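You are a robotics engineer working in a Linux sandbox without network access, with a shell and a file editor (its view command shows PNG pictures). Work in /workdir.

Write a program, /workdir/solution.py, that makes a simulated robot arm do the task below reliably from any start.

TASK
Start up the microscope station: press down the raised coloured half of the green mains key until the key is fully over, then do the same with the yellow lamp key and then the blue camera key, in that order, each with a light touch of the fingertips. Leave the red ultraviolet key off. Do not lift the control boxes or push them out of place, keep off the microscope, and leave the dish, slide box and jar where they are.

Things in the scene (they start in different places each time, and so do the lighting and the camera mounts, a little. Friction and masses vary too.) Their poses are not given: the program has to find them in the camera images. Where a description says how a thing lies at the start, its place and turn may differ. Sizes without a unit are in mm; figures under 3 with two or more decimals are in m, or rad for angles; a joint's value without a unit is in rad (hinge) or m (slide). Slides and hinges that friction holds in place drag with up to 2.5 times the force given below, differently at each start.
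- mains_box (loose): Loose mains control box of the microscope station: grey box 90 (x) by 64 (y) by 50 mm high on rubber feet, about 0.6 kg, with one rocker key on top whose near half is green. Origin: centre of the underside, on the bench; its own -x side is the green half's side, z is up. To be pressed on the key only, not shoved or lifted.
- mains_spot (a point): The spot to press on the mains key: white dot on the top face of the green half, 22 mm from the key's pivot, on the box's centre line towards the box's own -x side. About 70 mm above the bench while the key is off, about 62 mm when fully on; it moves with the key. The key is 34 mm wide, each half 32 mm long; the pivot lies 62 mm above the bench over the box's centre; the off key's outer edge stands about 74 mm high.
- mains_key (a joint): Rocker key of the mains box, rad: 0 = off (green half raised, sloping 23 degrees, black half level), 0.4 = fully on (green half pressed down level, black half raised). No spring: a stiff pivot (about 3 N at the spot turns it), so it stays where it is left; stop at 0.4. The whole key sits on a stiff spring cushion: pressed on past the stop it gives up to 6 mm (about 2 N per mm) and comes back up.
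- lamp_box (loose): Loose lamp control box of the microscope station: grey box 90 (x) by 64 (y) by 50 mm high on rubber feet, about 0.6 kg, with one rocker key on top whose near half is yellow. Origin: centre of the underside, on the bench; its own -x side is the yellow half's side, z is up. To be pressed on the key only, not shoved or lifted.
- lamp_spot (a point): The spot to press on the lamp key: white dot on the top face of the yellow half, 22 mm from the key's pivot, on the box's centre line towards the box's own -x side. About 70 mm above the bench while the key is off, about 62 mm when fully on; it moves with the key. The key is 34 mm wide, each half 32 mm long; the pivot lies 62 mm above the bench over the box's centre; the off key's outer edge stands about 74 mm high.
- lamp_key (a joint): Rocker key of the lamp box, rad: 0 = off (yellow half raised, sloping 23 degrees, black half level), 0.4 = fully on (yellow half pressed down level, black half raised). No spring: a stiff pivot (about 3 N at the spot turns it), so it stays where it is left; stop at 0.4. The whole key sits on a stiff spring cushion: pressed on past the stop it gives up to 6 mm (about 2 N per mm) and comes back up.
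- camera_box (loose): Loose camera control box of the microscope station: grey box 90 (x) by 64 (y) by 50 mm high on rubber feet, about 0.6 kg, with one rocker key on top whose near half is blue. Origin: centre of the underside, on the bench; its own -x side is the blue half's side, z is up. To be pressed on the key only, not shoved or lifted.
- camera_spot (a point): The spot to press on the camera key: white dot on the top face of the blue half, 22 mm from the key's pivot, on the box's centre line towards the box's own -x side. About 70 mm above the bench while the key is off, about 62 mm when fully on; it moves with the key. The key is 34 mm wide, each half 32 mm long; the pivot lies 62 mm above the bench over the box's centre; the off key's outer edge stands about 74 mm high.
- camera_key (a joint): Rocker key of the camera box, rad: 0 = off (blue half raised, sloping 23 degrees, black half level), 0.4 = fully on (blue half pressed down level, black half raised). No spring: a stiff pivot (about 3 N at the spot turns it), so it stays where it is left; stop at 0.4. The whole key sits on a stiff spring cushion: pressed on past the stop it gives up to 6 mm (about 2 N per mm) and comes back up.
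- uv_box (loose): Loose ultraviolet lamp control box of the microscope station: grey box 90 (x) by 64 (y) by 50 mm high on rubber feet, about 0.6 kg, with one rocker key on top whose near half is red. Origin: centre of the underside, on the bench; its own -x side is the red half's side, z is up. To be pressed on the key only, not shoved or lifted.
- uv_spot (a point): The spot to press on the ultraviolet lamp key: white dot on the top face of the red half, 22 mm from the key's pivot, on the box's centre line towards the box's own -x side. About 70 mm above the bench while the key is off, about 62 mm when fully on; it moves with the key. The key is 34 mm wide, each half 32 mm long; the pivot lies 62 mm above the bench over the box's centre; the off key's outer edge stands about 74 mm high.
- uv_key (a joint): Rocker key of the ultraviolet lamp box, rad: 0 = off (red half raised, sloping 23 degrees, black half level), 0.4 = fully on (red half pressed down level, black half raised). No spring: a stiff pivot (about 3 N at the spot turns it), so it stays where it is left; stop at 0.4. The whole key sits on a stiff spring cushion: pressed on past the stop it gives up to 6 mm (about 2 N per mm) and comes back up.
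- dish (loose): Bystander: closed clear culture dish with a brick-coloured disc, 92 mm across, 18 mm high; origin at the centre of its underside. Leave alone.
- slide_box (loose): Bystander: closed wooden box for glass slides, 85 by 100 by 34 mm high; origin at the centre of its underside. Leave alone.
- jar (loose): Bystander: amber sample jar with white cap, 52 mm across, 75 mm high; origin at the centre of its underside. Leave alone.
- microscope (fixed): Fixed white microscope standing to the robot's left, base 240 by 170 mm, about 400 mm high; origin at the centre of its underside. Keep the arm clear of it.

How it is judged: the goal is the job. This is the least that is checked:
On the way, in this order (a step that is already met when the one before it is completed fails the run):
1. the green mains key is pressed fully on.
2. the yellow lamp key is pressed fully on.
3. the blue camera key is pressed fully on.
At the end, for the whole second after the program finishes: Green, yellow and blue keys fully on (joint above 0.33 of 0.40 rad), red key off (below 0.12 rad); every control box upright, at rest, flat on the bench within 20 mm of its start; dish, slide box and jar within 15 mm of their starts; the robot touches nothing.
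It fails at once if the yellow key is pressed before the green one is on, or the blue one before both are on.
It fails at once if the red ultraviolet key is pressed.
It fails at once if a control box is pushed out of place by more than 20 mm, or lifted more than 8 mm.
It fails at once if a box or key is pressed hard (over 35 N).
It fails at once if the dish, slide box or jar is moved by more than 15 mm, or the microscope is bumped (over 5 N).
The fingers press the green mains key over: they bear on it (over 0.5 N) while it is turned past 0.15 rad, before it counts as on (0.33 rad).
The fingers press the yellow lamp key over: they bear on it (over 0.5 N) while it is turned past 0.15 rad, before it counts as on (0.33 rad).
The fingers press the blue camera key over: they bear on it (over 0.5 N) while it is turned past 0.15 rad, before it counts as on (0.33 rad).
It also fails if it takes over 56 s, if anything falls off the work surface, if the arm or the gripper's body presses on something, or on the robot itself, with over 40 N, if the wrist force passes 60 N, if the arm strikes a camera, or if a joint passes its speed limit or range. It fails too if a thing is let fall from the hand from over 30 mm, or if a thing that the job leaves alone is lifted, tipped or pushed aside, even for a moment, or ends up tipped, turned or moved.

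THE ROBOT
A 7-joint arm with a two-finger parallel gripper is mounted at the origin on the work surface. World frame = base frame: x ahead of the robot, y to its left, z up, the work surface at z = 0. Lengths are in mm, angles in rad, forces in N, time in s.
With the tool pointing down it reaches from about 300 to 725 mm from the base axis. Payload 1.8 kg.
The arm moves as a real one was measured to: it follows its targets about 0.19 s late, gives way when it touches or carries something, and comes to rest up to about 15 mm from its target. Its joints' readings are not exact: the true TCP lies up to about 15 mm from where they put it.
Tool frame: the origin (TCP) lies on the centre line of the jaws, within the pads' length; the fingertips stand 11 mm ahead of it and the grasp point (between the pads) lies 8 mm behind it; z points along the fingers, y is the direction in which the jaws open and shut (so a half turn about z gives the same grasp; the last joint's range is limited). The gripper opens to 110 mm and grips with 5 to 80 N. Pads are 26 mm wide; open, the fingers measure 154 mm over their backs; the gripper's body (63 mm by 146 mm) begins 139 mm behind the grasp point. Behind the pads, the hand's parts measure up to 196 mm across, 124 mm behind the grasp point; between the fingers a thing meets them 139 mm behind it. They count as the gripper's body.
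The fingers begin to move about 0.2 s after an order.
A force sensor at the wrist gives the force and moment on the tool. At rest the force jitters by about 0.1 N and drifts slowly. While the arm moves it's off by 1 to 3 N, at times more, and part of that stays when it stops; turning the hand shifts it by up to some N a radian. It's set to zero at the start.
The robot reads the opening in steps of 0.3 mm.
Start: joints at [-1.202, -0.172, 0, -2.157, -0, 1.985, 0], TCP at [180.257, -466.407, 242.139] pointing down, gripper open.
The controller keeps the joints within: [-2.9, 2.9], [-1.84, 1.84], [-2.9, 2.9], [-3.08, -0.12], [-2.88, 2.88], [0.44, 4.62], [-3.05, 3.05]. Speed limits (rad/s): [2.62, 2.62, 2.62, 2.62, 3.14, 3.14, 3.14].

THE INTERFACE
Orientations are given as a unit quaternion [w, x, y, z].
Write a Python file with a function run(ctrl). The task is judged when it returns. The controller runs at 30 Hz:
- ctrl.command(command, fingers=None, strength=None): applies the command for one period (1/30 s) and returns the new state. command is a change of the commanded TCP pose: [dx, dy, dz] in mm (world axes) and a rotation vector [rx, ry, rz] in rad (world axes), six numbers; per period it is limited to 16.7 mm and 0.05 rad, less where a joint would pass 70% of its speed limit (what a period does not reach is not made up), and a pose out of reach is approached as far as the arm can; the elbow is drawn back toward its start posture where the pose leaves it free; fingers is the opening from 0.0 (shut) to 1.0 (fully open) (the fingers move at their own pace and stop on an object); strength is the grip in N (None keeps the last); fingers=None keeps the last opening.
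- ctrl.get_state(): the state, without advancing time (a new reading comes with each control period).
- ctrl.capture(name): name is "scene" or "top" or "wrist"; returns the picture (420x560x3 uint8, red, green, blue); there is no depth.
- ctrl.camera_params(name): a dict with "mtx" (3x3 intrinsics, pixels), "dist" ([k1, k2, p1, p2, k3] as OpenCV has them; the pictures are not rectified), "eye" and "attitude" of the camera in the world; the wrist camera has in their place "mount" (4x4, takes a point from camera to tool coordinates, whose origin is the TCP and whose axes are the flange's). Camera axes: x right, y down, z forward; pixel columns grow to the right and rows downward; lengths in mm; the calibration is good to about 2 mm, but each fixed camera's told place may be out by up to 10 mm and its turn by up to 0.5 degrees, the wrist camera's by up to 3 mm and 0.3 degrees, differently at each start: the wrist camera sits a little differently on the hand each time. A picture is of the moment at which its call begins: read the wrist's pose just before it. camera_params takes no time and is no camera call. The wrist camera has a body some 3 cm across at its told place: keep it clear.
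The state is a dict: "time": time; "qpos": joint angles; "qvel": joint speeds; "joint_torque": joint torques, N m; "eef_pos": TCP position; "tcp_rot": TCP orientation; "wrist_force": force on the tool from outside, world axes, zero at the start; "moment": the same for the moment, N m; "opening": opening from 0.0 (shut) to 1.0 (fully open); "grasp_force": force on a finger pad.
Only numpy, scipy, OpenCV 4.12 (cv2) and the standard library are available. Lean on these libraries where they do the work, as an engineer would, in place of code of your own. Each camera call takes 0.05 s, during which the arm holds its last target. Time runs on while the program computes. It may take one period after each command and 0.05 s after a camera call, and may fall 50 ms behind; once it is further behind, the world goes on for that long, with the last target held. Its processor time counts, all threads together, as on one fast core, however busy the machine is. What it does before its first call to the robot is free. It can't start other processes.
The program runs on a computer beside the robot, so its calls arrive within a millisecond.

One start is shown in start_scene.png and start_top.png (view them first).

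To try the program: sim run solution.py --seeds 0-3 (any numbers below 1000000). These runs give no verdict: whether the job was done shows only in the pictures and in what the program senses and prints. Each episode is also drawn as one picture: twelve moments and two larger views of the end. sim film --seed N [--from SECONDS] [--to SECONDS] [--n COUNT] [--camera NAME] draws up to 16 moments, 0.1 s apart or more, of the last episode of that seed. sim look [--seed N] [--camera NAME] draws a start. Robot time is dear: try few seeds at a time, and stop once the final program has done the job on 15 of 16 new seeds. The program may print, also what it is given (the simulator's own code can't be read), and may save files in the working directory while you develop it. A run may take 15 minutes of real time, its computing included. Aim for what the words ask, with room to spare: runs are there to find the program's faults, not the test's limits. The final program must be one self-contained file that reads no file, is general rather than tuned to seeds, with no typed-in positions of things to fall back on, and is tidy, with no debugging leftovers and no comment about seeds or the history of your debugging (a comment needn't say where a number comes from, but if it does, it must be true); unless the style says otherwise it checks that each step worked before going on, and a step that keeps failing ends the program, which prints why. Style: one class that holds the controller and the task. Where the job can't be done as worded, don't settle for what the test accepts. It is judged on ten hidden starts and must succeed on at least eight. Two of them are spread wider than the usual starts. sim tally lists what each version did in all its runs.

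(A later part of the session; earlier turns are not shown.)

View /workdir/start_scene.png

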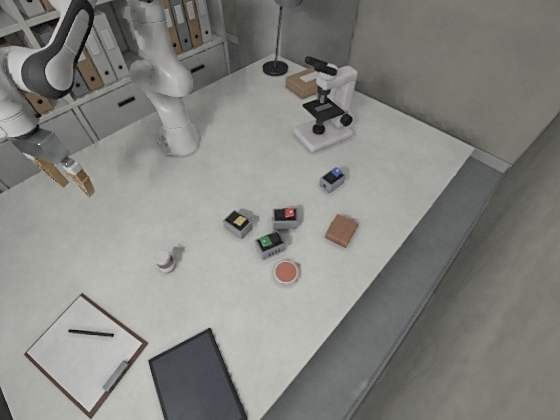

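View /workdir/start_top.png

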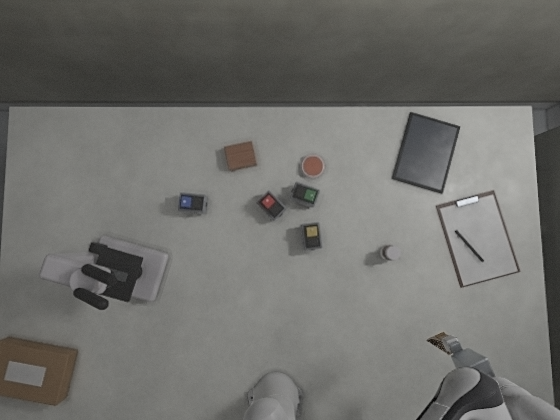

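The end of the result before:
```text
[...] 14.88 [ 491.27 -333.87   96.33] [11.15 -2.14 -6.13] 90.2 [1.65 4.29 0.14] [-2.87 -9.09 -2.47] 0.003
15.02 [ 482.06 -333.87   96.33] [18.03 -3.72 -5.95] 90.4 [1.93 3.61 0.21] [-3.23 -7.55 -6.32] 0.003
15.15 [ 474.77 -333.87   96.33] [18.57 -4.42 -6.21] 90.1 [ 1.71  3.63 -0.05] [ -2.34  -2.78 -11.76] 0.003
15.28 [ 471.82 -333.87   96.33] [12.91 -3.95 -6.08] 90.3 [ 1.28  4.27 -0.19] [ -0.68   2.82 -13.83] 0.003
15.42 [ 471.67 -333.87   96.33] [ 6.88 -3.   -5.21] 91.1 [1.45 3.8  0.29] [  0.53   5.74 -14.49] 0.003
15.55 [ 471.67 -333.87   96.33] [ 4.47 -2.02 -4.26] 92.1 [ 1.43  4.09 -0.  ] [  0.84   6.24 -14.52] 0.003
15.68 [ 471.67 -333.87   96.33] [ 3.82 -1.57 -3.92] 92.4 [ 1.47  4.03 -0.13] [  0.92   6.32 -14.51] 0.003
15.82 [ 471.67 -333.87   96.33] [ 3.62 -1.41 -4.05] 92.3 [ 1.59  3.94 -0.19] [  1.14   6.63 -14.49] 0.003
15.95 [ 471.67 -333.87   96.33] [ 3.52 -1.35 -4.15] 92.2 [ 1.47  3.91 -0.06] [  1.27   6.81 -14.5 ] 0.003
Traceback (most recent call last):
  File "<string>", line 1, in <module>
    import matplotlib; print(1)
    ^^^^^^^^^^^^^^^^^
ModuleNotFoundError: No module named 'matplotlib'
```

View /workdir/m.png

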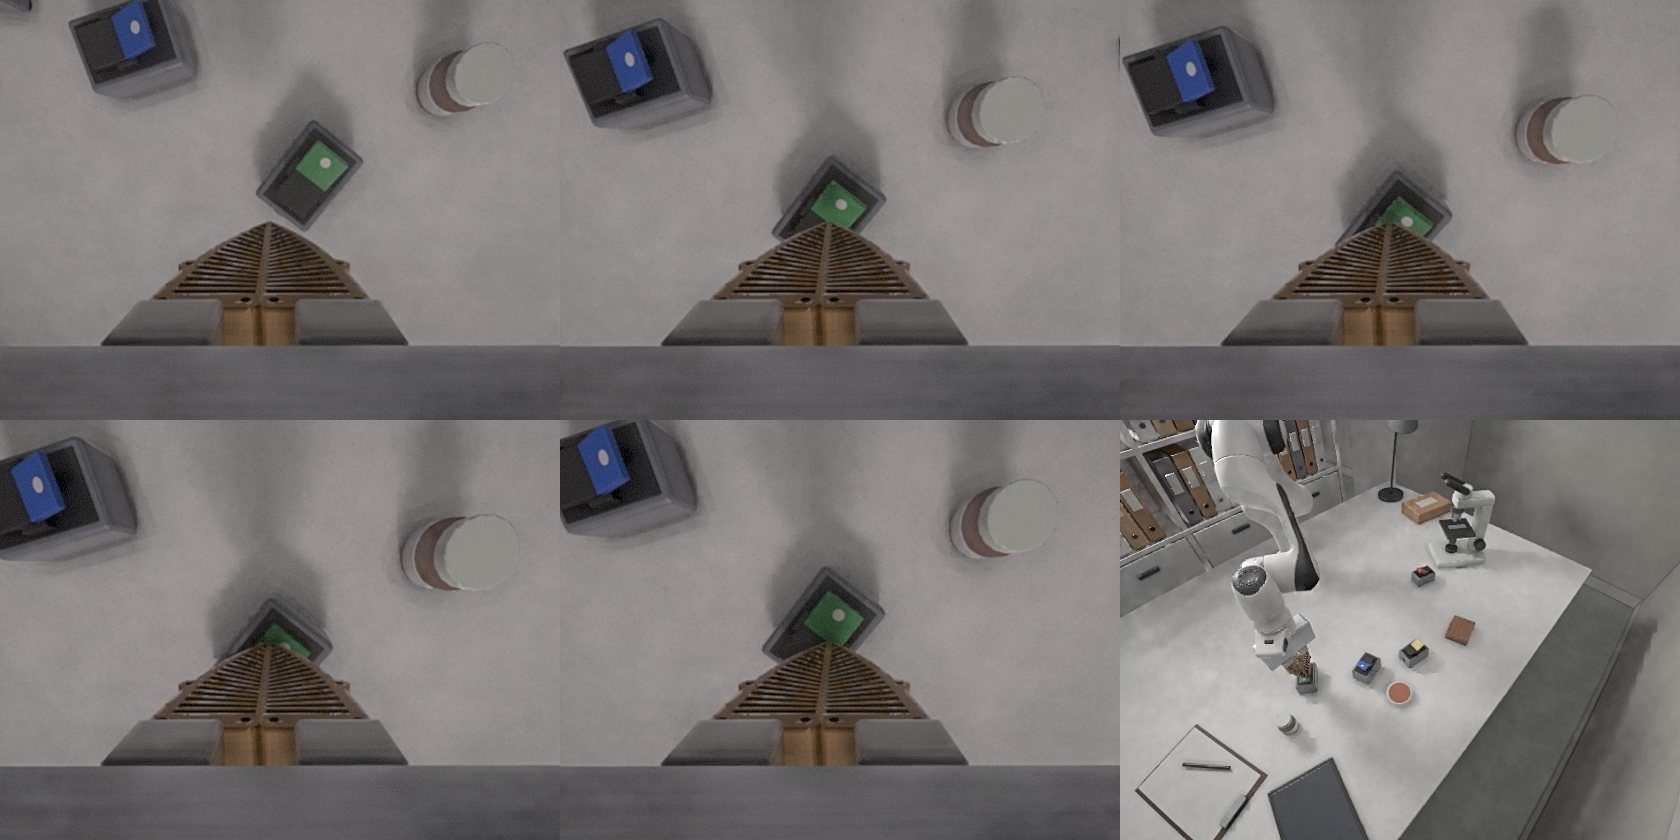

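```bash
cd /workdir; for s in $(seq 7 30); do sim look --seed $s --camera top; done >/dev/null; sim look --seed 3 --camera scene; ls pics | wc -l
cat > a.py <<'E'
import pickle,cv2,numpy as np
from scipy.spatial.transform import Rotation as R
np.set_printoptions(precision=2,suppress=True,linewidth=200)
cp,log,pics=pickle.load(open('d/p1.pkl','rb'))
c=cp['wrist'];print(c)
M=np.linalg.inv(c['mount'])
for p in [(13,0,11),(-13,0,11),(13,55,11),(13,-55,11)]:
    q=c['mtx']@(M@[*p,1])[:3];print(p,q/q[2])
W=[p for p in pics if p[0]=='wrist']
for _,s,im in W:
    h=cv2.cvtColor(im,cv2.COLOR_RGB2HSV)
    m=cv2.inRange(h,(100,100,40),(125,255,255));n,l,st,ce=cv2.connectedComponentsWithStats(m); i=1+st[1:,4].argmax()
    m=(l==i).astype('u1');cs,_=cv2.findContours(m,0,1);f=np.zeros_like(m);cv2.drawContours(f,cs,-1,1,-1);y,x=np.nonzero(f&~m)
    Rt=R.from_quat(s['tcp_rot'],scalar_first=True).as_matrix();d=Rt@c['mount'][:3,:3]@np.linalg.inv(c['mtx'])@[x.mean(),y.mean(),1];e=s['eef_pos']+Rt@c['mount'][:3,3]
    print([e+d*(z-e[2])/d[2] for z in (70.6,78)],len(x))
z=lambda im,x,y:cv2.resize(im[y:y+100,x:x+100,::-1],None,fx=5,fy=5,interpolation=cv2.INTER_NEAREST)
cv2.imwrite('m.png',np.vstack([np.hstack([z(W[0][2],265,120),z(W[0][2],85,0),z(W[4][2],0,0)]),np.hstack([z(W[4][2],220,150),z(W[0][2],220,190),z(cv2.imread('pics/look_7.png')[:,:,::-1],130,190)])]))
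I=[cv2.imread(f'pics/look_{i}.png')[90:330,20:460] for i in range(8,32)]
cv2.imwrite('m2.png',np.vstack([np.hstack(I[i:i+4]) for i in range(0,24,4)]))
E
python3 a.py
```

View /workdir/m.png

View /workdir/m2.png

```text
picture: /workdir/pics/look_32.png
33
{'mtx': array([[313.33,   0.  , 278.73],
       [  0.  , 313.33, 208.71],
       [  0.  ,   0.  ,   1.  ]]), 'dist': array([-0.,  0.,  0.,  0.,  0.]), 'mount': array([[   0.  ,   -0.98,   -0.2 ,   65.1 ],
       [   1.  ,    0.  ,    0.  ,    4.52],
       [  -0.  ,   -0.2 ,    0.98, -211.48],
       [   0.  ,    0.  ,    0.  ,    1.  ]])}
(13, 0, 11) [272.24 218.25   1.  ]
(-13, 0, 11) [272.37 252.23   1.  ]
(13, 55, 11) [347.68 218.26   1.  ]
(13, -55, 11) [196.77 218.23   1.  ]
[array([ 615.11, -184.02,   70.6 ]), array([ 612.57, -187.16,   78.  ])] 120
[array([ 614.08, -182.26,   70.6 ]), array([ 612.12, -186.96,   78.  ])] 123
[array([ 613.74, -182.38,   70.6 ]), array([ 612.11, -187.08,   78.  ])] 131
[array([ 613.72, -181.31,   70.6 ]), array([ 612.  , -186.69,   78.  ])] 157
[array([ 614.57, -181.44,   70.6 ]), array([ 612.25, -186.51,   78.  ])] 145
```

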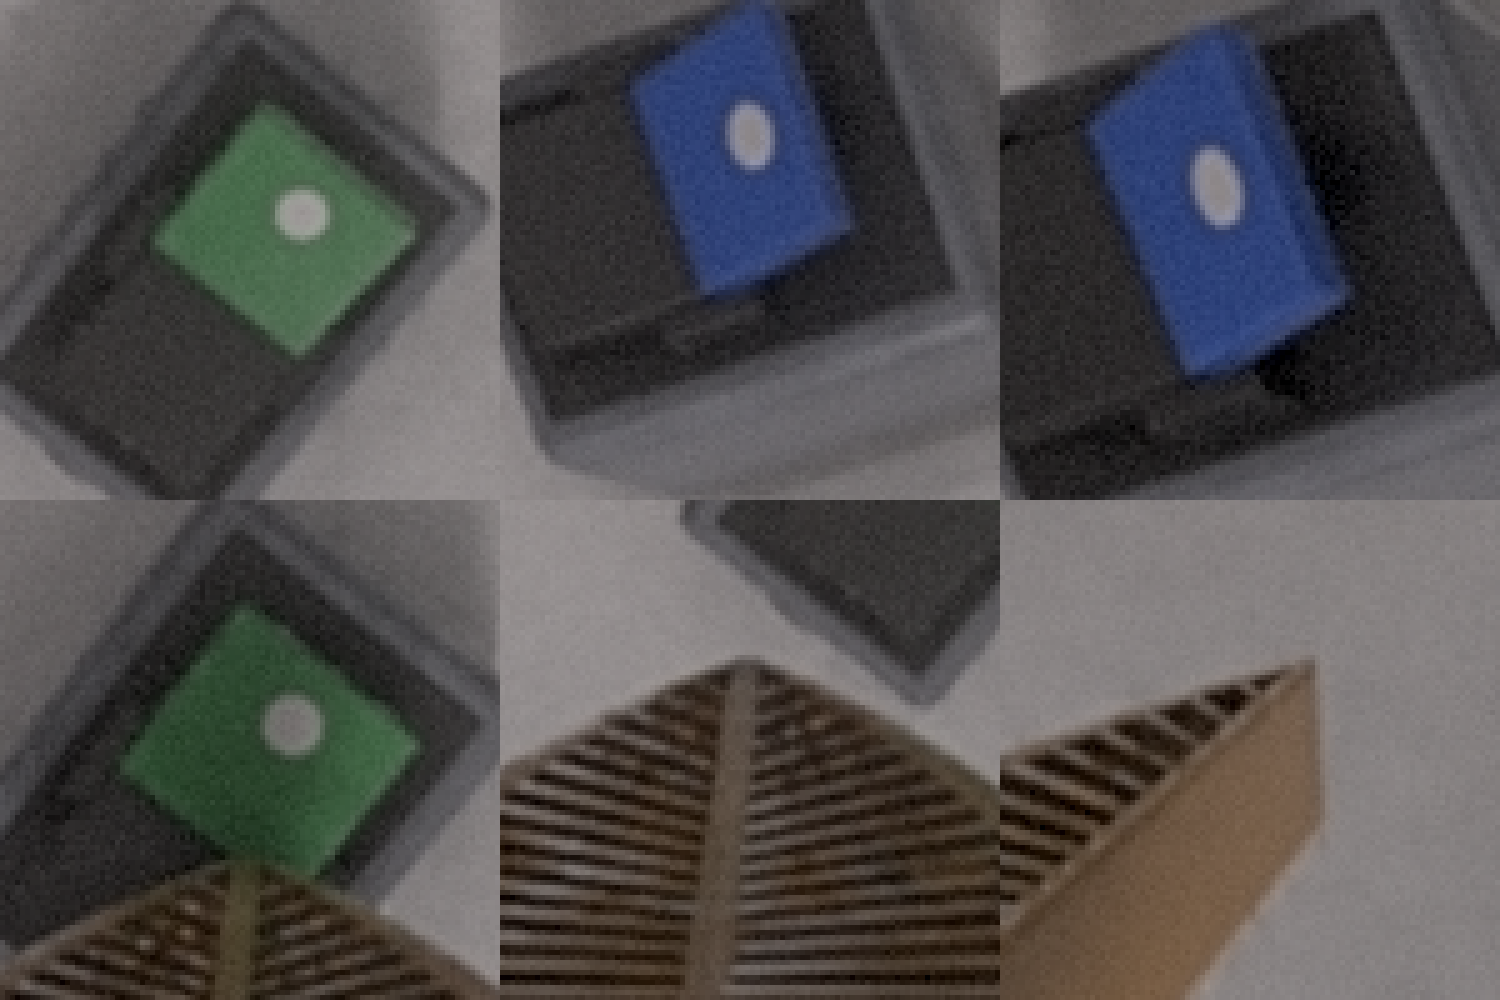

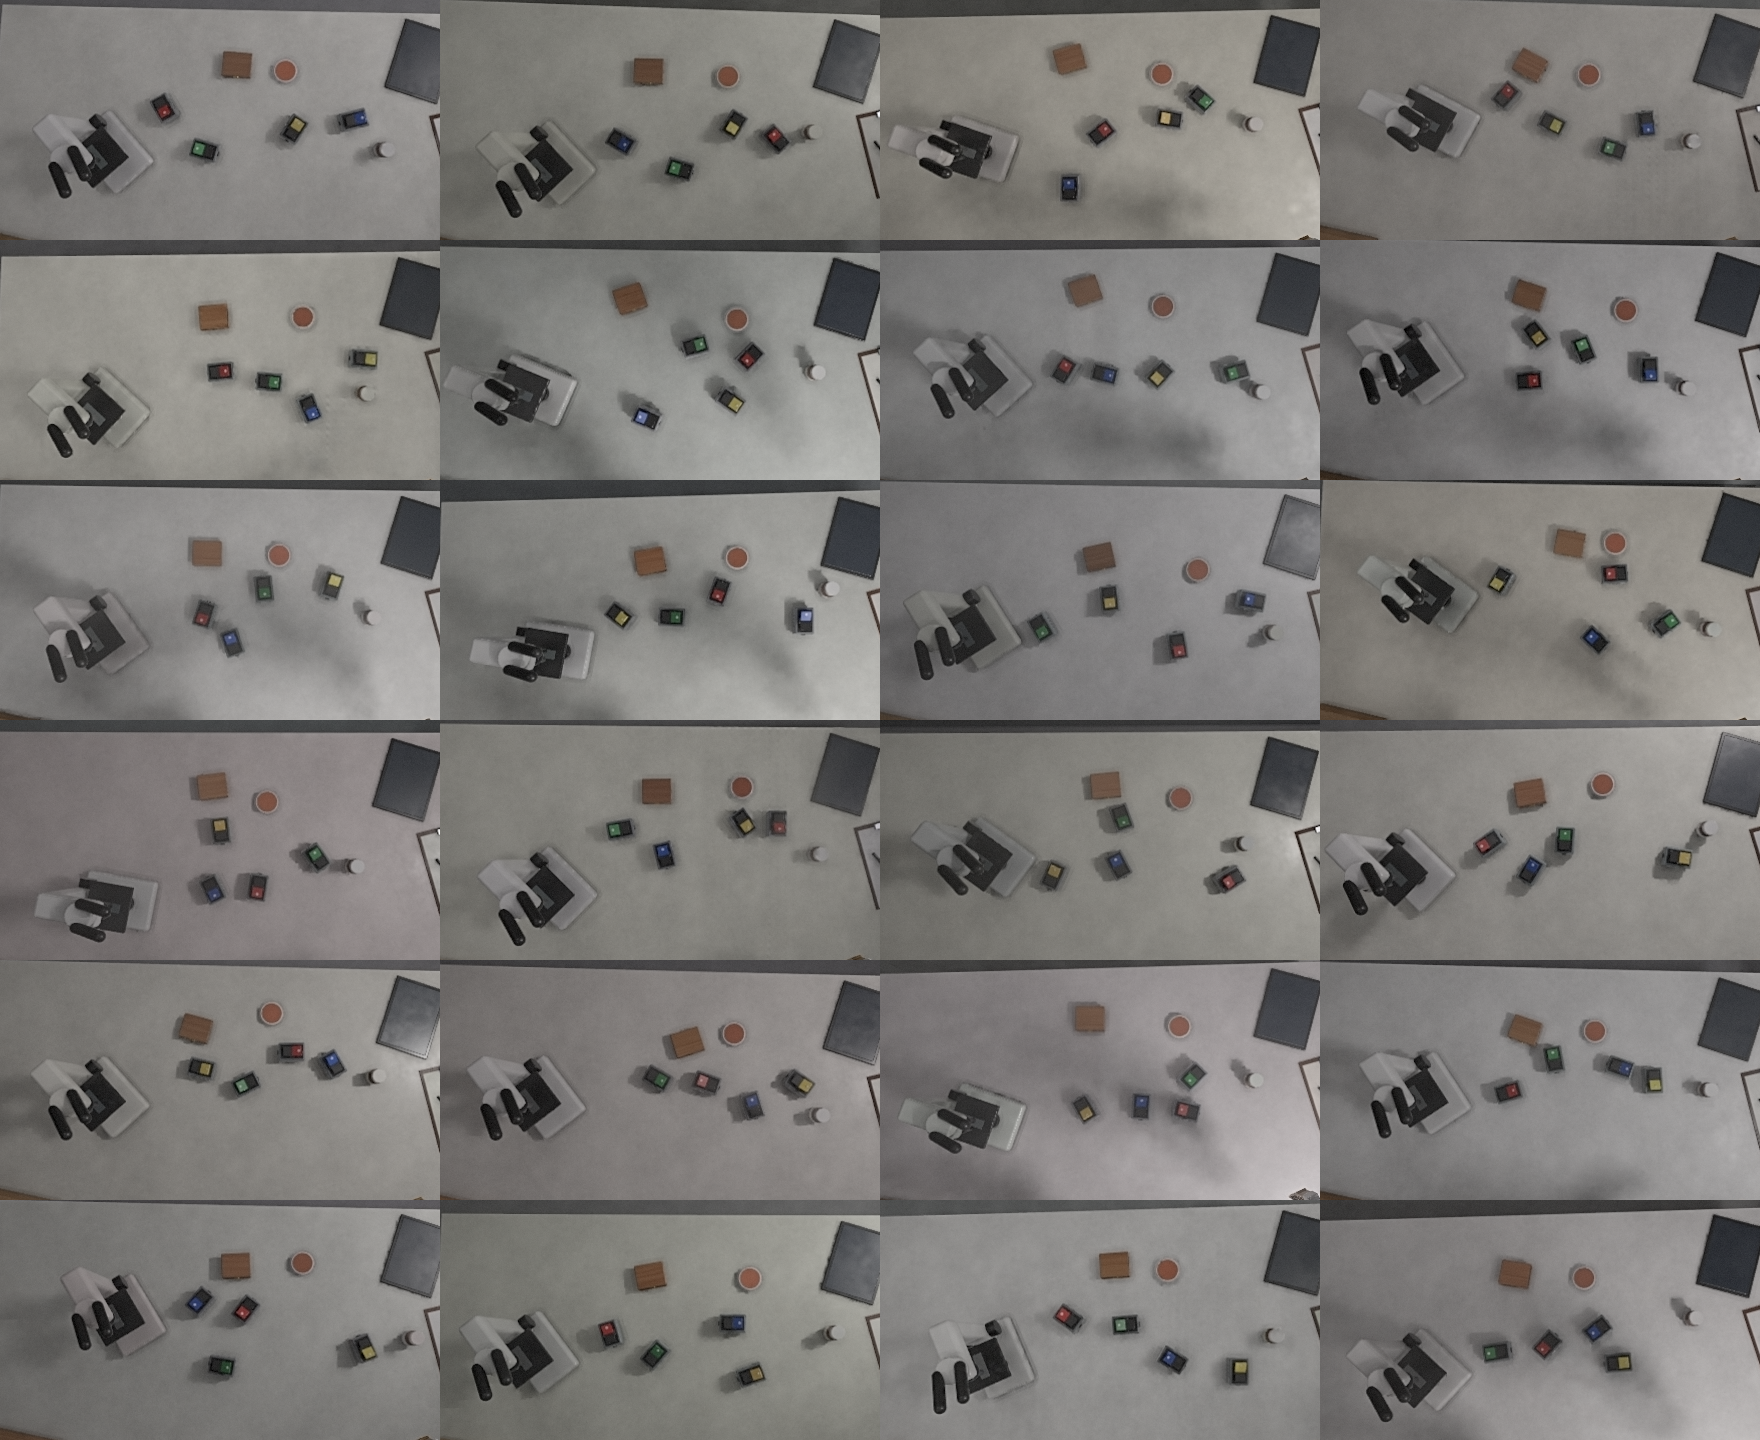

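```bash
cd /workdir; cat > solution.py <<'E'
"""Start up the microscope station: press the green, yellow and blue keys on, in that order.

A fixed camera finds each key roughly and the wrist camera then measures its pose. The shut
fingertips, their edge parallel to the key's pivot, press on the white dot up to a light force.
A press counts once the key is felt to stay down by its full stroke.
Lengths are in mm, angles in rad, forces in N, times in s.
"""
from collections import namedtuple

import cv2
import numpy as np
from scipy import ndimage
from scipy.optimize import least_squares
from scipy.spatial import ConvexHull
from scipy.spatial.transform import Rotation

DT = 1 / 30
ARM_LAG = 0.25
TIME_LIMIT = 56.0
PRESS_TIME = 9.0                # allowed for one look and press

# Keys in pressing order, with their OpenCV hue ranges.
KEY_HUES = {"green": (48, 88), "yellow": (18, 36), "blue": (100, 128)}
FINGER_HUES = (5, 24)

KEY_LENGTH, KEY_WIDTH, KEY_THICKNESS = 32.0, 34.0, 5.0      # of the coloured half
KEY_SLOPE = 0.4                 # while off
PIVOT_HEIGHT = 62.0
SPOT_RADIUS = 22.0
SPOT_HEIGHT = PIVOT_HEIGHT + SPOT_RADIUS * np.sin(KEY_SLOPE)
STROKE_RANGE = (7.0, 13.0)      # lasting drop of the spot that a full turn of the key gives

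TIP_AHEAD, TIP_HALF_WIDTH, HALF_OPENING = 11.0, 13.0, 55.0
REACH = (300.0, 725.0)
READING_ERROR = 15.0            # of the TCP's place

# TCP heights, and how far the TCP stands back so that the fingers do not hide the key.
SURVEY_HEIGHT, SURVEY_BACK = 150.0, 55.0
LOOK_HEIGHT, LOOK_BACK = 130.0, 38.0
HOVER_HEIGHT = 108.0
FLOOR_HEIGHT = PIVOT_HEIGHT + TIP_AHEAD - READING_ERROR - 8.0

TOUCH_FORCE = 1.5
PRESS_FORCES = (10.0, 12.0, 14.0)       # one per attempt
SIDE_FORCE_LIMIT = 8.0

Camera = namedtuple("Camera", "mtx dist rot eye")
Key = namedtuple("Key", "spot heading")     # place of the pressed spot; direction pivot -> spot


class StepFailed(Exception):
    """A step of the task could not be done."""


def rotation(quat):
    return Rotation.from_quat(quat, scalar_first=True).as_matrix()


def direction(angle):
    return np.array([np.cos(angle), np.sin(angle)])


def bearing(vector):
    return np.arctan2(vector[1], vector[0])


def wrap(angle, period=2 * np.pi):
    return (angle + period / 2) % period - period / 2


def project(camera, points):
    local = (np.atleast_2d(points) - camera.eye) @ camera.rot
    return cv2.projectPoints(local, np.zeros(3), np.zeros(3), camera.mtx, camera.dist)[0][:, 0]


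def back_project(camera, pixel, height):
    """The point at the given z that the camera sees at this pixel."""
    flat = cv2.undistortPoints(np.array([[pixel]], float), camera.mtx, camera.dist)[0, 0]
    ray = camera.rot @ [*flat, 1.0]
    return camera.eye + ray * (height - camera.eye[2]) / ray[2]


def centroid(mask):
    return np.array(ndimage.center_of_mass(mask)[::-1])


def colour_strength(image, hues):
    """Chroma where the hue is in range (else zero), and brightness; the bench is made grey 128."""
    gain = 128.0 / np.median(image[::4, ::4].reshape(-1, 3), axis=0)
    balanced = cv2.GaussianBlur((image * gain).astype(np.float32), (3, 3), 0.6)
    hue, saturation, value = cv2.split(cv2.cvtColor(balanced, cv2.COLOR_RGB2HSV))
    in_range = (hue / 2 >= hues[0]) & (hue / 2 <= hues[1])
    return saturation * value * in_range, value


def key_patches(image, camera, colour):
    """Key-sized patches of a colour on a dark panel, as (place, mask, chroma), best first."""
    chroma, value = colour_strength(image, KEY_HUES[colour])
    count, labels, stats, centres = cv2.connectedComponentsWithStats((chroma > 16).astype(np.uint8))
    found = []
    for i in np.flatnonzero(stats[1:count, cv2.CC_STAT_AREA] >= 15) + 1:
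        place = back_project(camera, centres[i], SPOT_HEIGHT)
        if place[0] < 0 or not REACH[0] - 60 < np.hypot(*place[:2]) < REACH[1] + 60:
            continue
        scale = camera.mtx[0, 0] / ((place - camera.eye) @ camera.rot[:, 2])
        size = stats[i, cv2.CC_STAT_AREA] / (KEY_LENGTH * KEY_WIDTH * scale ** 2)
        if not 0.25 < size < 2.2:
            continue
        mask = labels == i
        reach = 2 * int(np.ceil(7 * scale)) + 1
        surround = cv2.dilate(mask.astype(np.uint8), np.ones((reach, reach), np.uint8)) > mask
        darkness = 1 - np.percentile(value[surround], 40) / 128
        score = darkness * np.median(chroma[mask]) * min(size, 1 / size)
        if score > 0:
            found.append((score, place, mask))
    return [(place, mask, chroma) for _, place, mask in sorted(found, key=lambda f: -f[0])]


def key_points(x, y, z, heading, slope):
    """World places of the dot and of the eight corners of a key's coloured half."""
    corners = [(a, b, c) for a in (0, KEY_LENGTH) for b in (-KEY_WIDTH / 2, KEY_WIDTH / 2)
               for c in (0, -KEY_THICKNESS)]
    turn = Rotation.from_euler("yz", [-slope, heading])
    return turn.apply([(SPOT_RADIUS, 0, 0), *corners]) + [x, y, z]


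def fit_key(camera, mask, chroma):
    """Fit the key's shape to a close-up patch's outline and dot; None if they do not match."""
    solid = mask & (chroma > 0.45 * np.median(chroma[mask]))
    outline = max(cv2.findContours(solid.astype(np.uint8), cv2.RETR_EXTERNAL,
                                   cv2.CHAIN_APPROX_NONE)[0], key=cv2.contourArea)
    filled = cv2.drawContours(np.zeros(mask.shape, np.uint8), [outline], 0, 1, cv2.FILLED) > 0
    holes, count = ndimage.label(filled & ~solid)
    if count == 0:
        return None
    dot_mask = holes == 1 + np.bincount(holes.ravel())[1:].argmax()
    if not 0.02 < dot_mask.sum() / filled.sum() < 0.2:
        return None
    dot, outline = centroid(dot_mask), outline[:, 0]

    def misfit(pose):
        pixels = project(camera, key_points(*pose))
        sides = ConvexHull(pixels[1:]).equations
        outside = (outline @ sides[:, :2].T + sides[:, 2]).max(axis=1)
        priors = [(pose[2] - PIVOT_HEIGHT) / READING_ERROR, (pose[4] - KEY_SLOPE) / 0.2]
        return np.concatenate([outside, 6 * (pixels[0] - dot), priors])

    spot = back_project(camera, dot, SPOT_HEIGHT)
    heading = bearing(spot - back_project(camera, centroid(filled), SPOT_HEIGHT))
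    pivot = spot[:2] - SPOT_RADIUS * np.cos(KEY_SLOPE) * direction(heading)
    fit = least_squares(misfit, [*pivot, PIVOT_HEIGHT, heading, KEY_SLOPE], loss="soft_l1",
                        x_scale=[1, 1, 5, 0.05, 0.1], ftol=1e-3, max_nfev=20)
    if np.sqrt(np.mean(fit.fun ** 2)) > 1.5:
        return None
    return Key(fit.x[:2] + SPOT_RADIUS * direction(fit.x[3]), fit.x[3])


def fingertip_middle(image, camera):
    """Tool-frame point seen midway between the open fingertips' near corners, or None."""
    chroma, _ = colour_strength(image, FINGER_HUES)
    tips = []
    for side in (-1, 1):
        expected = project(camera, [TIP_HALF_WIDTH, side * HALF_OPENING, TIP_AHEAD])[0]
        left, top = np.round(expected).astype(int) - 16
        rows, columns = np.nonzero(chroma[top:top + 44, left:left + 33] > 18)
        if rows.size < 60:
            return None
        inner_edge = np.percentile(columns, 50 - side * 49)
        tips.append([left + inner_edge, top + np.percentile(rows, 0.5)])
    return back_project(camera, np.mean(tips, axis=0), TIP_AHEAD)


class StationStarter:
    """Holds the controller and carries out the task."""

    def __init__(self, ctrl):
        self.ctrl = ctrl
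        self.state = ctrl.get_state()
        self.target = np.array(self.state["eef_pos"], float)
        self.yaw = bearing(rotation(self.state["tcp_rot"])[:, 0])
        self.mount = np.array(ctrl.camera_params("wrist")["mount"], float)

    # ---- motion

    @property
    def position(self):
        return self.state["eef_pos"]

    def step(self, shift=(0.0, 0.0, 0.0), turn=0.0):
        """One control period with the fingers shut."""
        self.target += shift
        self.yaw += turn
        self.state = self.ctrl.command([*shift, 0.0, 0.0, turn], fingers=0.0, strength=30.0)

    def move(self, goal, yaw=None):
        """Move the commanded pose smoothly along a straight line."""
        shift = goal - self.target
        turn = 0.0 if yaw is None else yaw - self.yaw
        duration = max(0.35 + np.linalg.norm(shift) / 280, 0.3 + abs(turn) / 0.95)
        progress = (1 - np.cos(np.linspace(0, np.pi, int(duration / DT) + 1))) / 2
        for part in np.diff(progress):
            self.step(shift * part, turn * part)

    def pause(self, duration):
        for _ in range(round(duration / DT)):
            self.step()

    def correction(self, goal):
        """One period's worth of integral feedback towards a goal for the measured TCP."""
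        return np.clip(2.0 * (goal - self.position), -20, 20) * DT

    def settle(self, goal, tolerance):
        """Take up the gap that the arm leaves between its target and where it comes to rest."""
        self.pause(ARM_LAG + 0.15)
        for _ in range(round(1.5 / DT)):
            if np.linalg.norm(goal - self.position) < tolerance:
                return
            self.step(self.correction(goal))
        if np.linalg.norm(goal - self.position) > tolerance + 4:
            raise StepFailed(f"the arm does not reach {np.round(goal)}")

    # ---- seeing

    def fixed_view(self, name):
        params = self.ctrl.camera_params(name)
        camera = Camera(params["mtx"], params["dist"], rotation(params["attitude"]), params["eye"])
        return self.ctrl.capture(name), camera

    def wrist_camera(self, tool_rot, tool_pos):
        params = self.ctrl.camera_params("wrist")
        return Camera(params["mtx"], params["dist"], tool_rot @ self.mount[:3, :3],
                      tool_pos + tool_rot @ self.mount[:3, 3])

    def wrist_view(self):
        state = self.ctrl.get_state()
        camera = self.wrist_camera(rotation(state["tcp_rot"]), state["eef_pos"])
        return self.ctrl.capture("wrist"), camera

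    def calibrate_wrist_camera(self):
        """Shift the told mount so that the open fingertips appear where they are."""
        camera = self.wrist_camera(np.eye(3), np.zeros(3))
        seen = fingertip_middle(self.ctrl.capture("wrist"), camera)
        if seen is not None and abs(seen[1]) < 6:
            self.mount[1, 3] -= seen[1]

    def locate_keys(self):
        """Rough places of the keys, from the top camera or, failing that, the scene camera."""
        places = {}
        for name in ("top", "scene") * 2:
            image, camera = self.fixed_view(name)
            for colour in KEY_HUES.keys() - places.keys():
                patches = key_patches(image, camera, colour)
                if patches:
                    places[colour] = patches[0][0][:2]
            if len(places) == len(KEY_HUES):
                return places
        raise StepFailed(f"no fixed camera shows these keys: {sorted(KEY_HUES.keys() - places)}")

    def measure_key(self, colour, near, yaw, height, back):
        """Measure a key with the wrist camera, trying other viewpoints against glare or cover."""
        ahead, aside = direction(yaw), direction(yaw + np.pi / 2)
        away = -aside if aside[1] > 0 else aside        # from the microscope, on the robot's left
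        for offset in (np.zeros(2), 45 * away - 10 * ahead, -35 * ahead):
            place = near - back * ahead + offset
            radius = np.linalg.norm(place)
            self.move(np.append(place * np.clip(radius, *REACH) / radius, height), yaw)
            self.pause(ARM_LAG + 0.25)
            image, camera = self.wrist_view()
            for centre, mask, chroma in key_patches(image, camera, colour):
                key = fit_key(camera, mask, chroma) if np.linalg.norm(centre[:2] - near) < 80 else None
                if key is not None:
                    return key
        raise StepFailed(f"the wrist camera cannot make out the {colour} key")

    # ---- pressing

    def press(self, spot, force_limit):
        """Press down on a spot and let go; returns the TCP heights of first and last touch."""
        hover = np.append(spot, HOVER_HEIGHT)
        self.move(hover)
        self.settle(hover, 1.5)
        readings = []
        for _ in range(5):
            self.step()
            readings.append(self.state["wrist_force"])
        zero = np.mean(readings, axis=0)

        touch = release = None
        force = np.zeros(3)
        while force[2] < force_limit:
            if (self.position[2] < FLOOR_HEIGHT or self.position[2] - self.target[2] > 60
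                    or np.linalg.norm(force[:2]) > SIDE_FORCE_LIMIT):
                touch = None
                break
            shift = self.correction(hover)
            shift[2] = -(18.0 if force[2] < force_limit - 2 else 10.0) * DT
            self.step(shift)
            force = self.state["wrist_force"] - zero
            if force[2] < TOUCH_FORCE:
                touch = self.position[2]
        self.pause(0.15)

        while release is None and self.target[2] < HOVER_HEIGHT:
            self.step((0.0, 0.0, 25.0 * DT))
            if self.state["wrist_force"][2] - zero[2] < TOUCH_FORCE:
                release = self.position[2]
        self.move(np.append(self.target[:2], LOOK_HEIGHT))
        return touch, release

    def switch_on(self, colour, rough_place):
        """Press one key over, checking by touch that it has gone down and stayed there."""
        radial = bearing(rough_place)
        key = self.measure_key(colour, rough_place, radial, SURVEY_HEIGHT, SURVEY_BACK)
        off_height = -np.inf
        for force_limit in PRESS_FORCES:
            if self.state["time"] > TIME_LIMIT - PRESS_TIME:
                raise StepFailed(f"no time is left to press the {colour} key")
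            yaw = radial + wrap(key.heading + np.pi / 2 - radial, np.pi)
            key = self.measure_key(colour, key.spot, yaw, LOOK_HEIGHT, LOOK_BACK)
            touch, release = self.press(key.spot, force_limit)
            if touch is None or release is None:
                print(f"{colour} key: no clean contact")
                continue
            off_height = max(off_height, touch)
            stroke = off_height - release
            print(f"{colour} key: stayed down by {stroke:.1f} mm after {force_limit:.0f} N")
            if STROKE_RANGE[0] < stroke < STROKE_RANGE[1]:
                return
        raise StepFailed(f"the {colour} key does not go fully over")

    def run(self):
        try:
            self.calibrate_wrist_camera()
            places = self.locate_keys()
            for colour in KEY_HUES:
                self.switch_on(colour, places[colour])
            print("green, yellow and blue keys are on")
        except StepFailed as failure:
            print(f"stopped: {failure}")
        self.move(np.append(self.target[:2], SURVEY_HEIGHT))
        self.pause(ARM_LAG)


def run(ctrl):
    StationStarter(ctrl).run()
E
for s in $(seq 31 70); do sim look --seed $s --camera top; done >/dev/null; for s in $(seq 2 9); do sim look --seed $s --camera wrist; done | tail -1
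cat > a.py <<'E'
import pickle,cv2,numpy as np,time
import solution as S
np.set_printoptions(precision=2,suppress=True,linewidth=200)
cp,log,pics=pickle.load(open('d/p1.pkl','rb'))
c=cp['top'];cam=S.Camera(c['mtx'],c['dist'],S.rotation(c['attitude']),c['eye'])
T=[]
for i in [*range(1,7),*range(8,32),*range(33,73)]:
    im=cv2.imread(f'pics/look_{i}.png')[:,:,::-1];row=[]
    for col in S.KEY_HUES:
        p=S.key_patches(im,cam,col)
        if len(p)!=1: print(i,col,[(q[0],q[1].sum(),np.median(q[2][q[1]])) for q in p])
        if p:
            x,y=S.centroid(p[0][1]).astype(int);t=cv2.resize(im[y-15:y+15,x-15:x+15,::-1],None,fx=3,fy=3)
            cv2.putText(t,f'{np.median(p[0][2][p[0][1]]):.0f} {p[0][1].sum()}',(0,10),0,.4,(255,255,255))
        else: t=np.zeros((90,90,3),'u1')
        row.append(t)
    T.append(np.hstack(row))
cv2.imwrite('m.png',np.vstack([np.hstack(T[i:i+7]) for i in range(0,70,7)]))
c=cp['scene'];cam=S.Camera(c['mtx'],c['dist'],S.rotation(c['attitude']),c['eye'])
for col in S.KEY_HUES: print('scene',col,[q[0] for q in S.key_patches(pics[0][2],cam,col)])
c=cp['wrist'];M=c['mount']
for i in [7,*range(73,81)]: print(S.fingertip_middle(cv2.imread(f'pics/look_{i}.png')[:,:,::-1],S.Camera(c['mtx'],c['dist'],M[:3,:3],M[:3,3])))
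ls=S.least_squares
def L(*a,**k):
    f=ls(*a,**k);print('   fit',f.x,np.sqrt(np.mean(f.fun**2)),f.nfev);return f
S.least_squares=L
for n,s,im in pics:
    if n=='wrist':
        Rt=S.rotation(s['tcp_rot']);cam=S.Camera(c['mtx'],c['dist'],Rt@M[:3,:3],s['eef_pos']+Rt@M[:3,3])
        for col in ['green','blue']:
            t=time.time()
            for p in S.key_patches(im,cam,col): print(col,S.fit_key(cam,p[1],p[2]),time.time()-t)
E
python3 a.py
```

View /workdir/m.png

```text
picture: /workdir/pics/look_80.png
19 blue [(array([475.73, -36.67,  70.57]), np.int64(167), np.float32(39.837845)), (array([  93.06, -637.54,   70.57]), np.int64(149), np.float32(18.9805))]
20 yellow [(array([651.53, 133.24,  70.57]), np.int64(154), np.float32(35.617516)), (array([110.35, 762.88,  70.57]), np.int64(27), np.float32(20.248985))]
30 yellow [(array([ 437.27, -327.05,   70.57]), np.int64(164), np.float32(40.261475)), (array([100.65, 776.63,  70.57]), np.int64(143), np.float32(20.447853))]
71 yellow [(array([ 529.33, -220.31,   70.57]), np.int64(149), np.float32(34.149475)), (array([109.99, 751.58,  70.57]), np.int64(32), np.float32(21.13308))]
scene green [array([ 508.46, -328.73,   70.57])]
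scene yellow [array([693.87,   4.43,  70.57])]
scene blue [array([ 617.15, -175.74,   70.57])]
[ 7.93 -0.56 11.  ]
[ 8.87  0.17 11.  ]
[10.56 -0.55 11.  ]
[10.13 -0.98 11.  ]
[12.44  4.07 11.  ]
[ 9.43 -0.55 11.  ]
[10.56 -1.28 11.  ]
[ 9.43 -1.34 11.  ]
[10.19  3.07 11.  ]
   fit [ 486.05 -327.62   62.67   -0.67    0.41] 0.5545458382750325 7
green Key(spot=array([ 503.25, -341.34]), heading=np.float64(-0.6735578047708846)) 0.027840852737426758
   fit [ 610.04 -163.96   60.53   -1.31    0.43] 0.40726663563808035 7
blue Key(spot=array([ 615.69, -185.23]), heading=np.float64(-1.311275361796594)) 0.023005962371826172
   fit [ 485.35 -326.95   61.51   -0.66    0.5 ] 1.4113521337784454 6
green Key(spot=array([ 502.77, -340.38]), heading=np.float64(-0.6567050218708635)) 0.021319150924682617
   fit [ 608.83 -162.51   60.58   -1.31    0.43] 0.5115969221256662 12
blue Key(spot=array([ 614.53, -183.76]), heading=np.float64(-1.3087445746507038)) 0.02947068214416504
green None 0.009493350982666016
   fit [ 608.72 -162.08   60.44   -1.31    0.43] 0.4431863566675757 12
blue Key(spot=array([ 614.44, -183.32]), heading=np.float64(-1.3075633988036488)) 0.03082752227783203
   fit [ 608.73 -160.99   60.44   -1.31    0.42] 0.49365463372691537 19
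blue Key(spot=array([ 614.44, -182.24]), heading=np.float64(-1.3084827732876214)) 0.04456758499145508
   fit [ 485.3  -326.46   60.34   -0.65    0.26] 1.0093372647775418 7
green Key(spot=array([ 502.83, -339.76]), heading=np.float64(-0.6491742556815759)) 0.022938966751098633
   fit [ 609.7  -160.92   59.74   -1.31    0.42] 0.5616530480733136 20
blue Key(spot=array([ 615.35, -182.18]), heading=np.float64(-1.3109863487077544)) 0.045609235763549805
```

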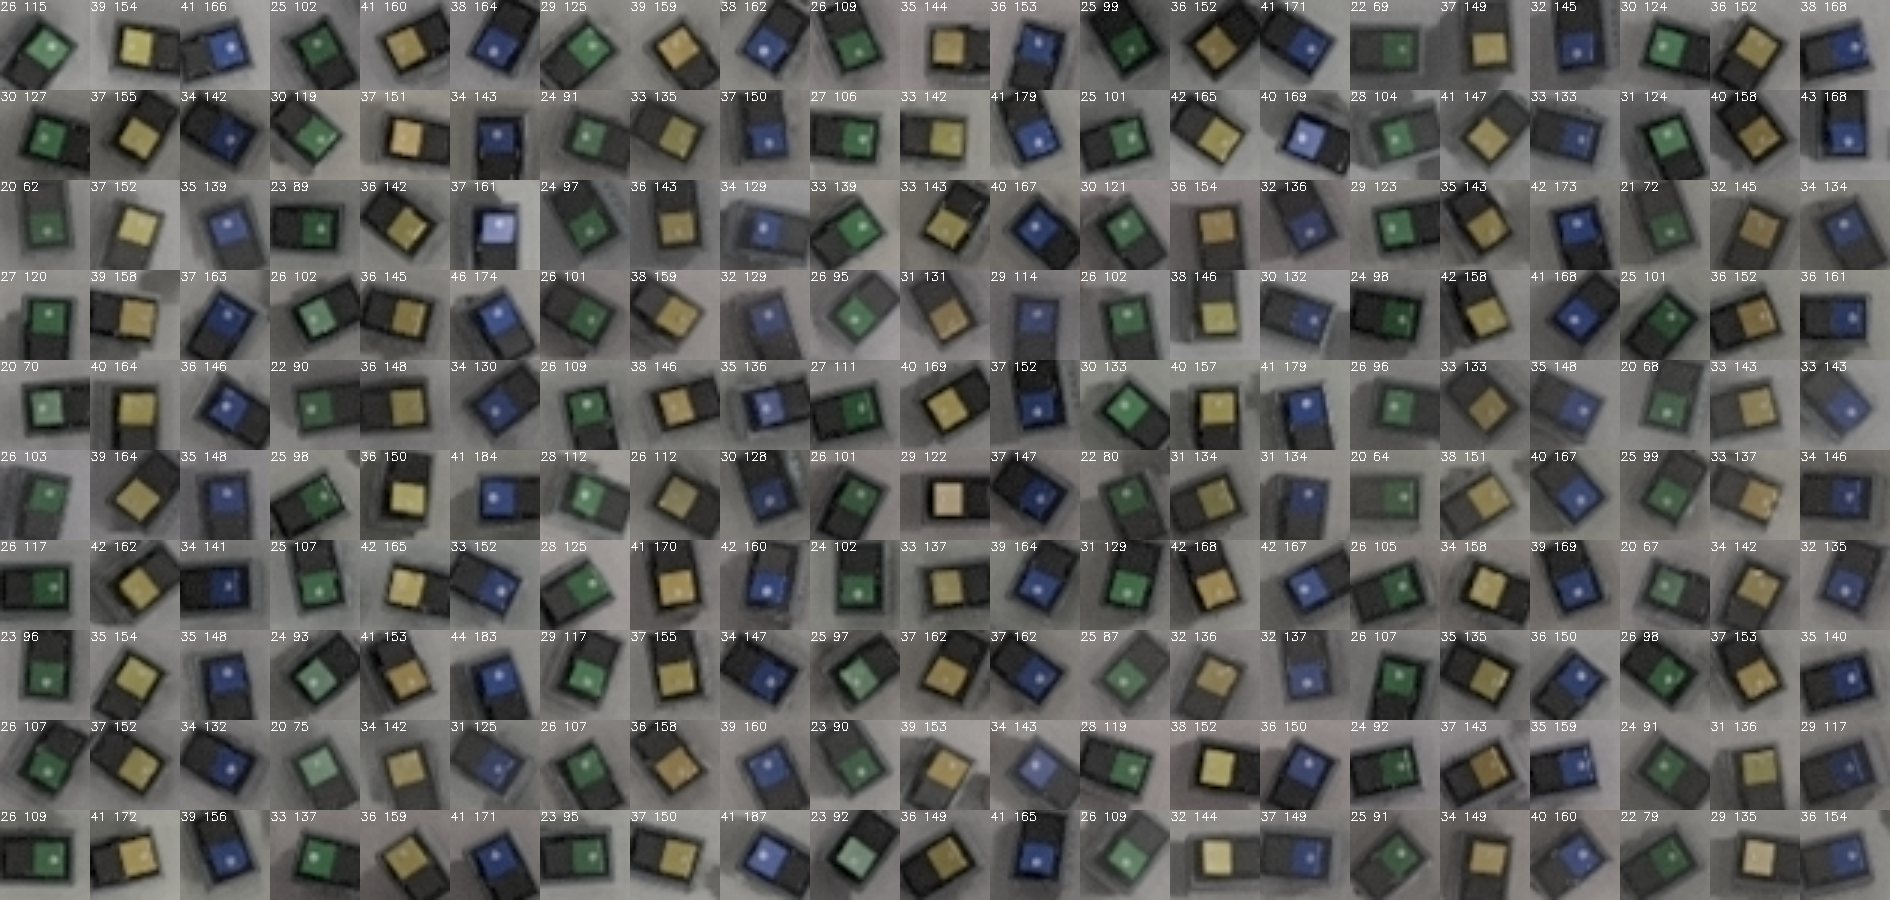

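```bash
cd /workdir; cat > b.py <<'E'
import pickle,cv2,numpy as np
import solution as S
cp,log,pics=pickle.load(open('d/p1.pkl','rb'))
c=cp['top'];cam=S.Camera(c['mtx'],c['dist'],S.rotation(c['attitude']),c['eye'])
H={k:[] for k in S.KEY_HUES}
for i in [*range(1,7),*range(8,32),*range(33,73)]:
    im=cv2.imread(f'pics/look_{i}.png')[:,:,::-1]
    b=(im*128/np.median(im.reshape(-1,3),axis=0)).astype('f4')
    for col in H:
        m=S.key_patches(im,cam,col)[0][1];H[col].append(cv2.cvtColor(b[m].mean(0)[None,None],cv2.COLOR_RGB2HSV)[0,0,0]/2)
for k in H: print(k,np.percentile(H[k],[0,5,50,95,100]))
T=[]
for i in [7,*range(73,81)]:
    im=cv2.imread(f'pics/look_{i}.png');ch,v=S.colour_strength(im[:,:,::-1],S.FINGER_HUES)
    a=np.hstack([im[205:265,165:215],im[205:265,325:375]]);m=np.hstack([ch[205:265,165:215],ch[205:265,325:375]])
    T.append(cv2.resize(np.hstack([a,np.dstack([np.clip(m*5,0,255),np.clip(m*5,0,255),(m>18)*255]).astype('u1')]),None,fx=3,fy=3,interpolation=0))
cv2.imwrite('m.png',np.vstack([np.hstack(T[i:i+3]) for i in range(0,9,3)]))
E
python3 b.py
```

View /workdir/m.png

```text
green [3.97023658e-04 1.13741127e+01 1.05050133e+02 1.70477994e+02
 1.76120987e+02]
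yellow [  3.57631493  15.15843005  90.52983856 167.21873322 174.60565186]
blue [  0.76404715  12.22395673 106.45871353 158.0114151  173.54188538]
```

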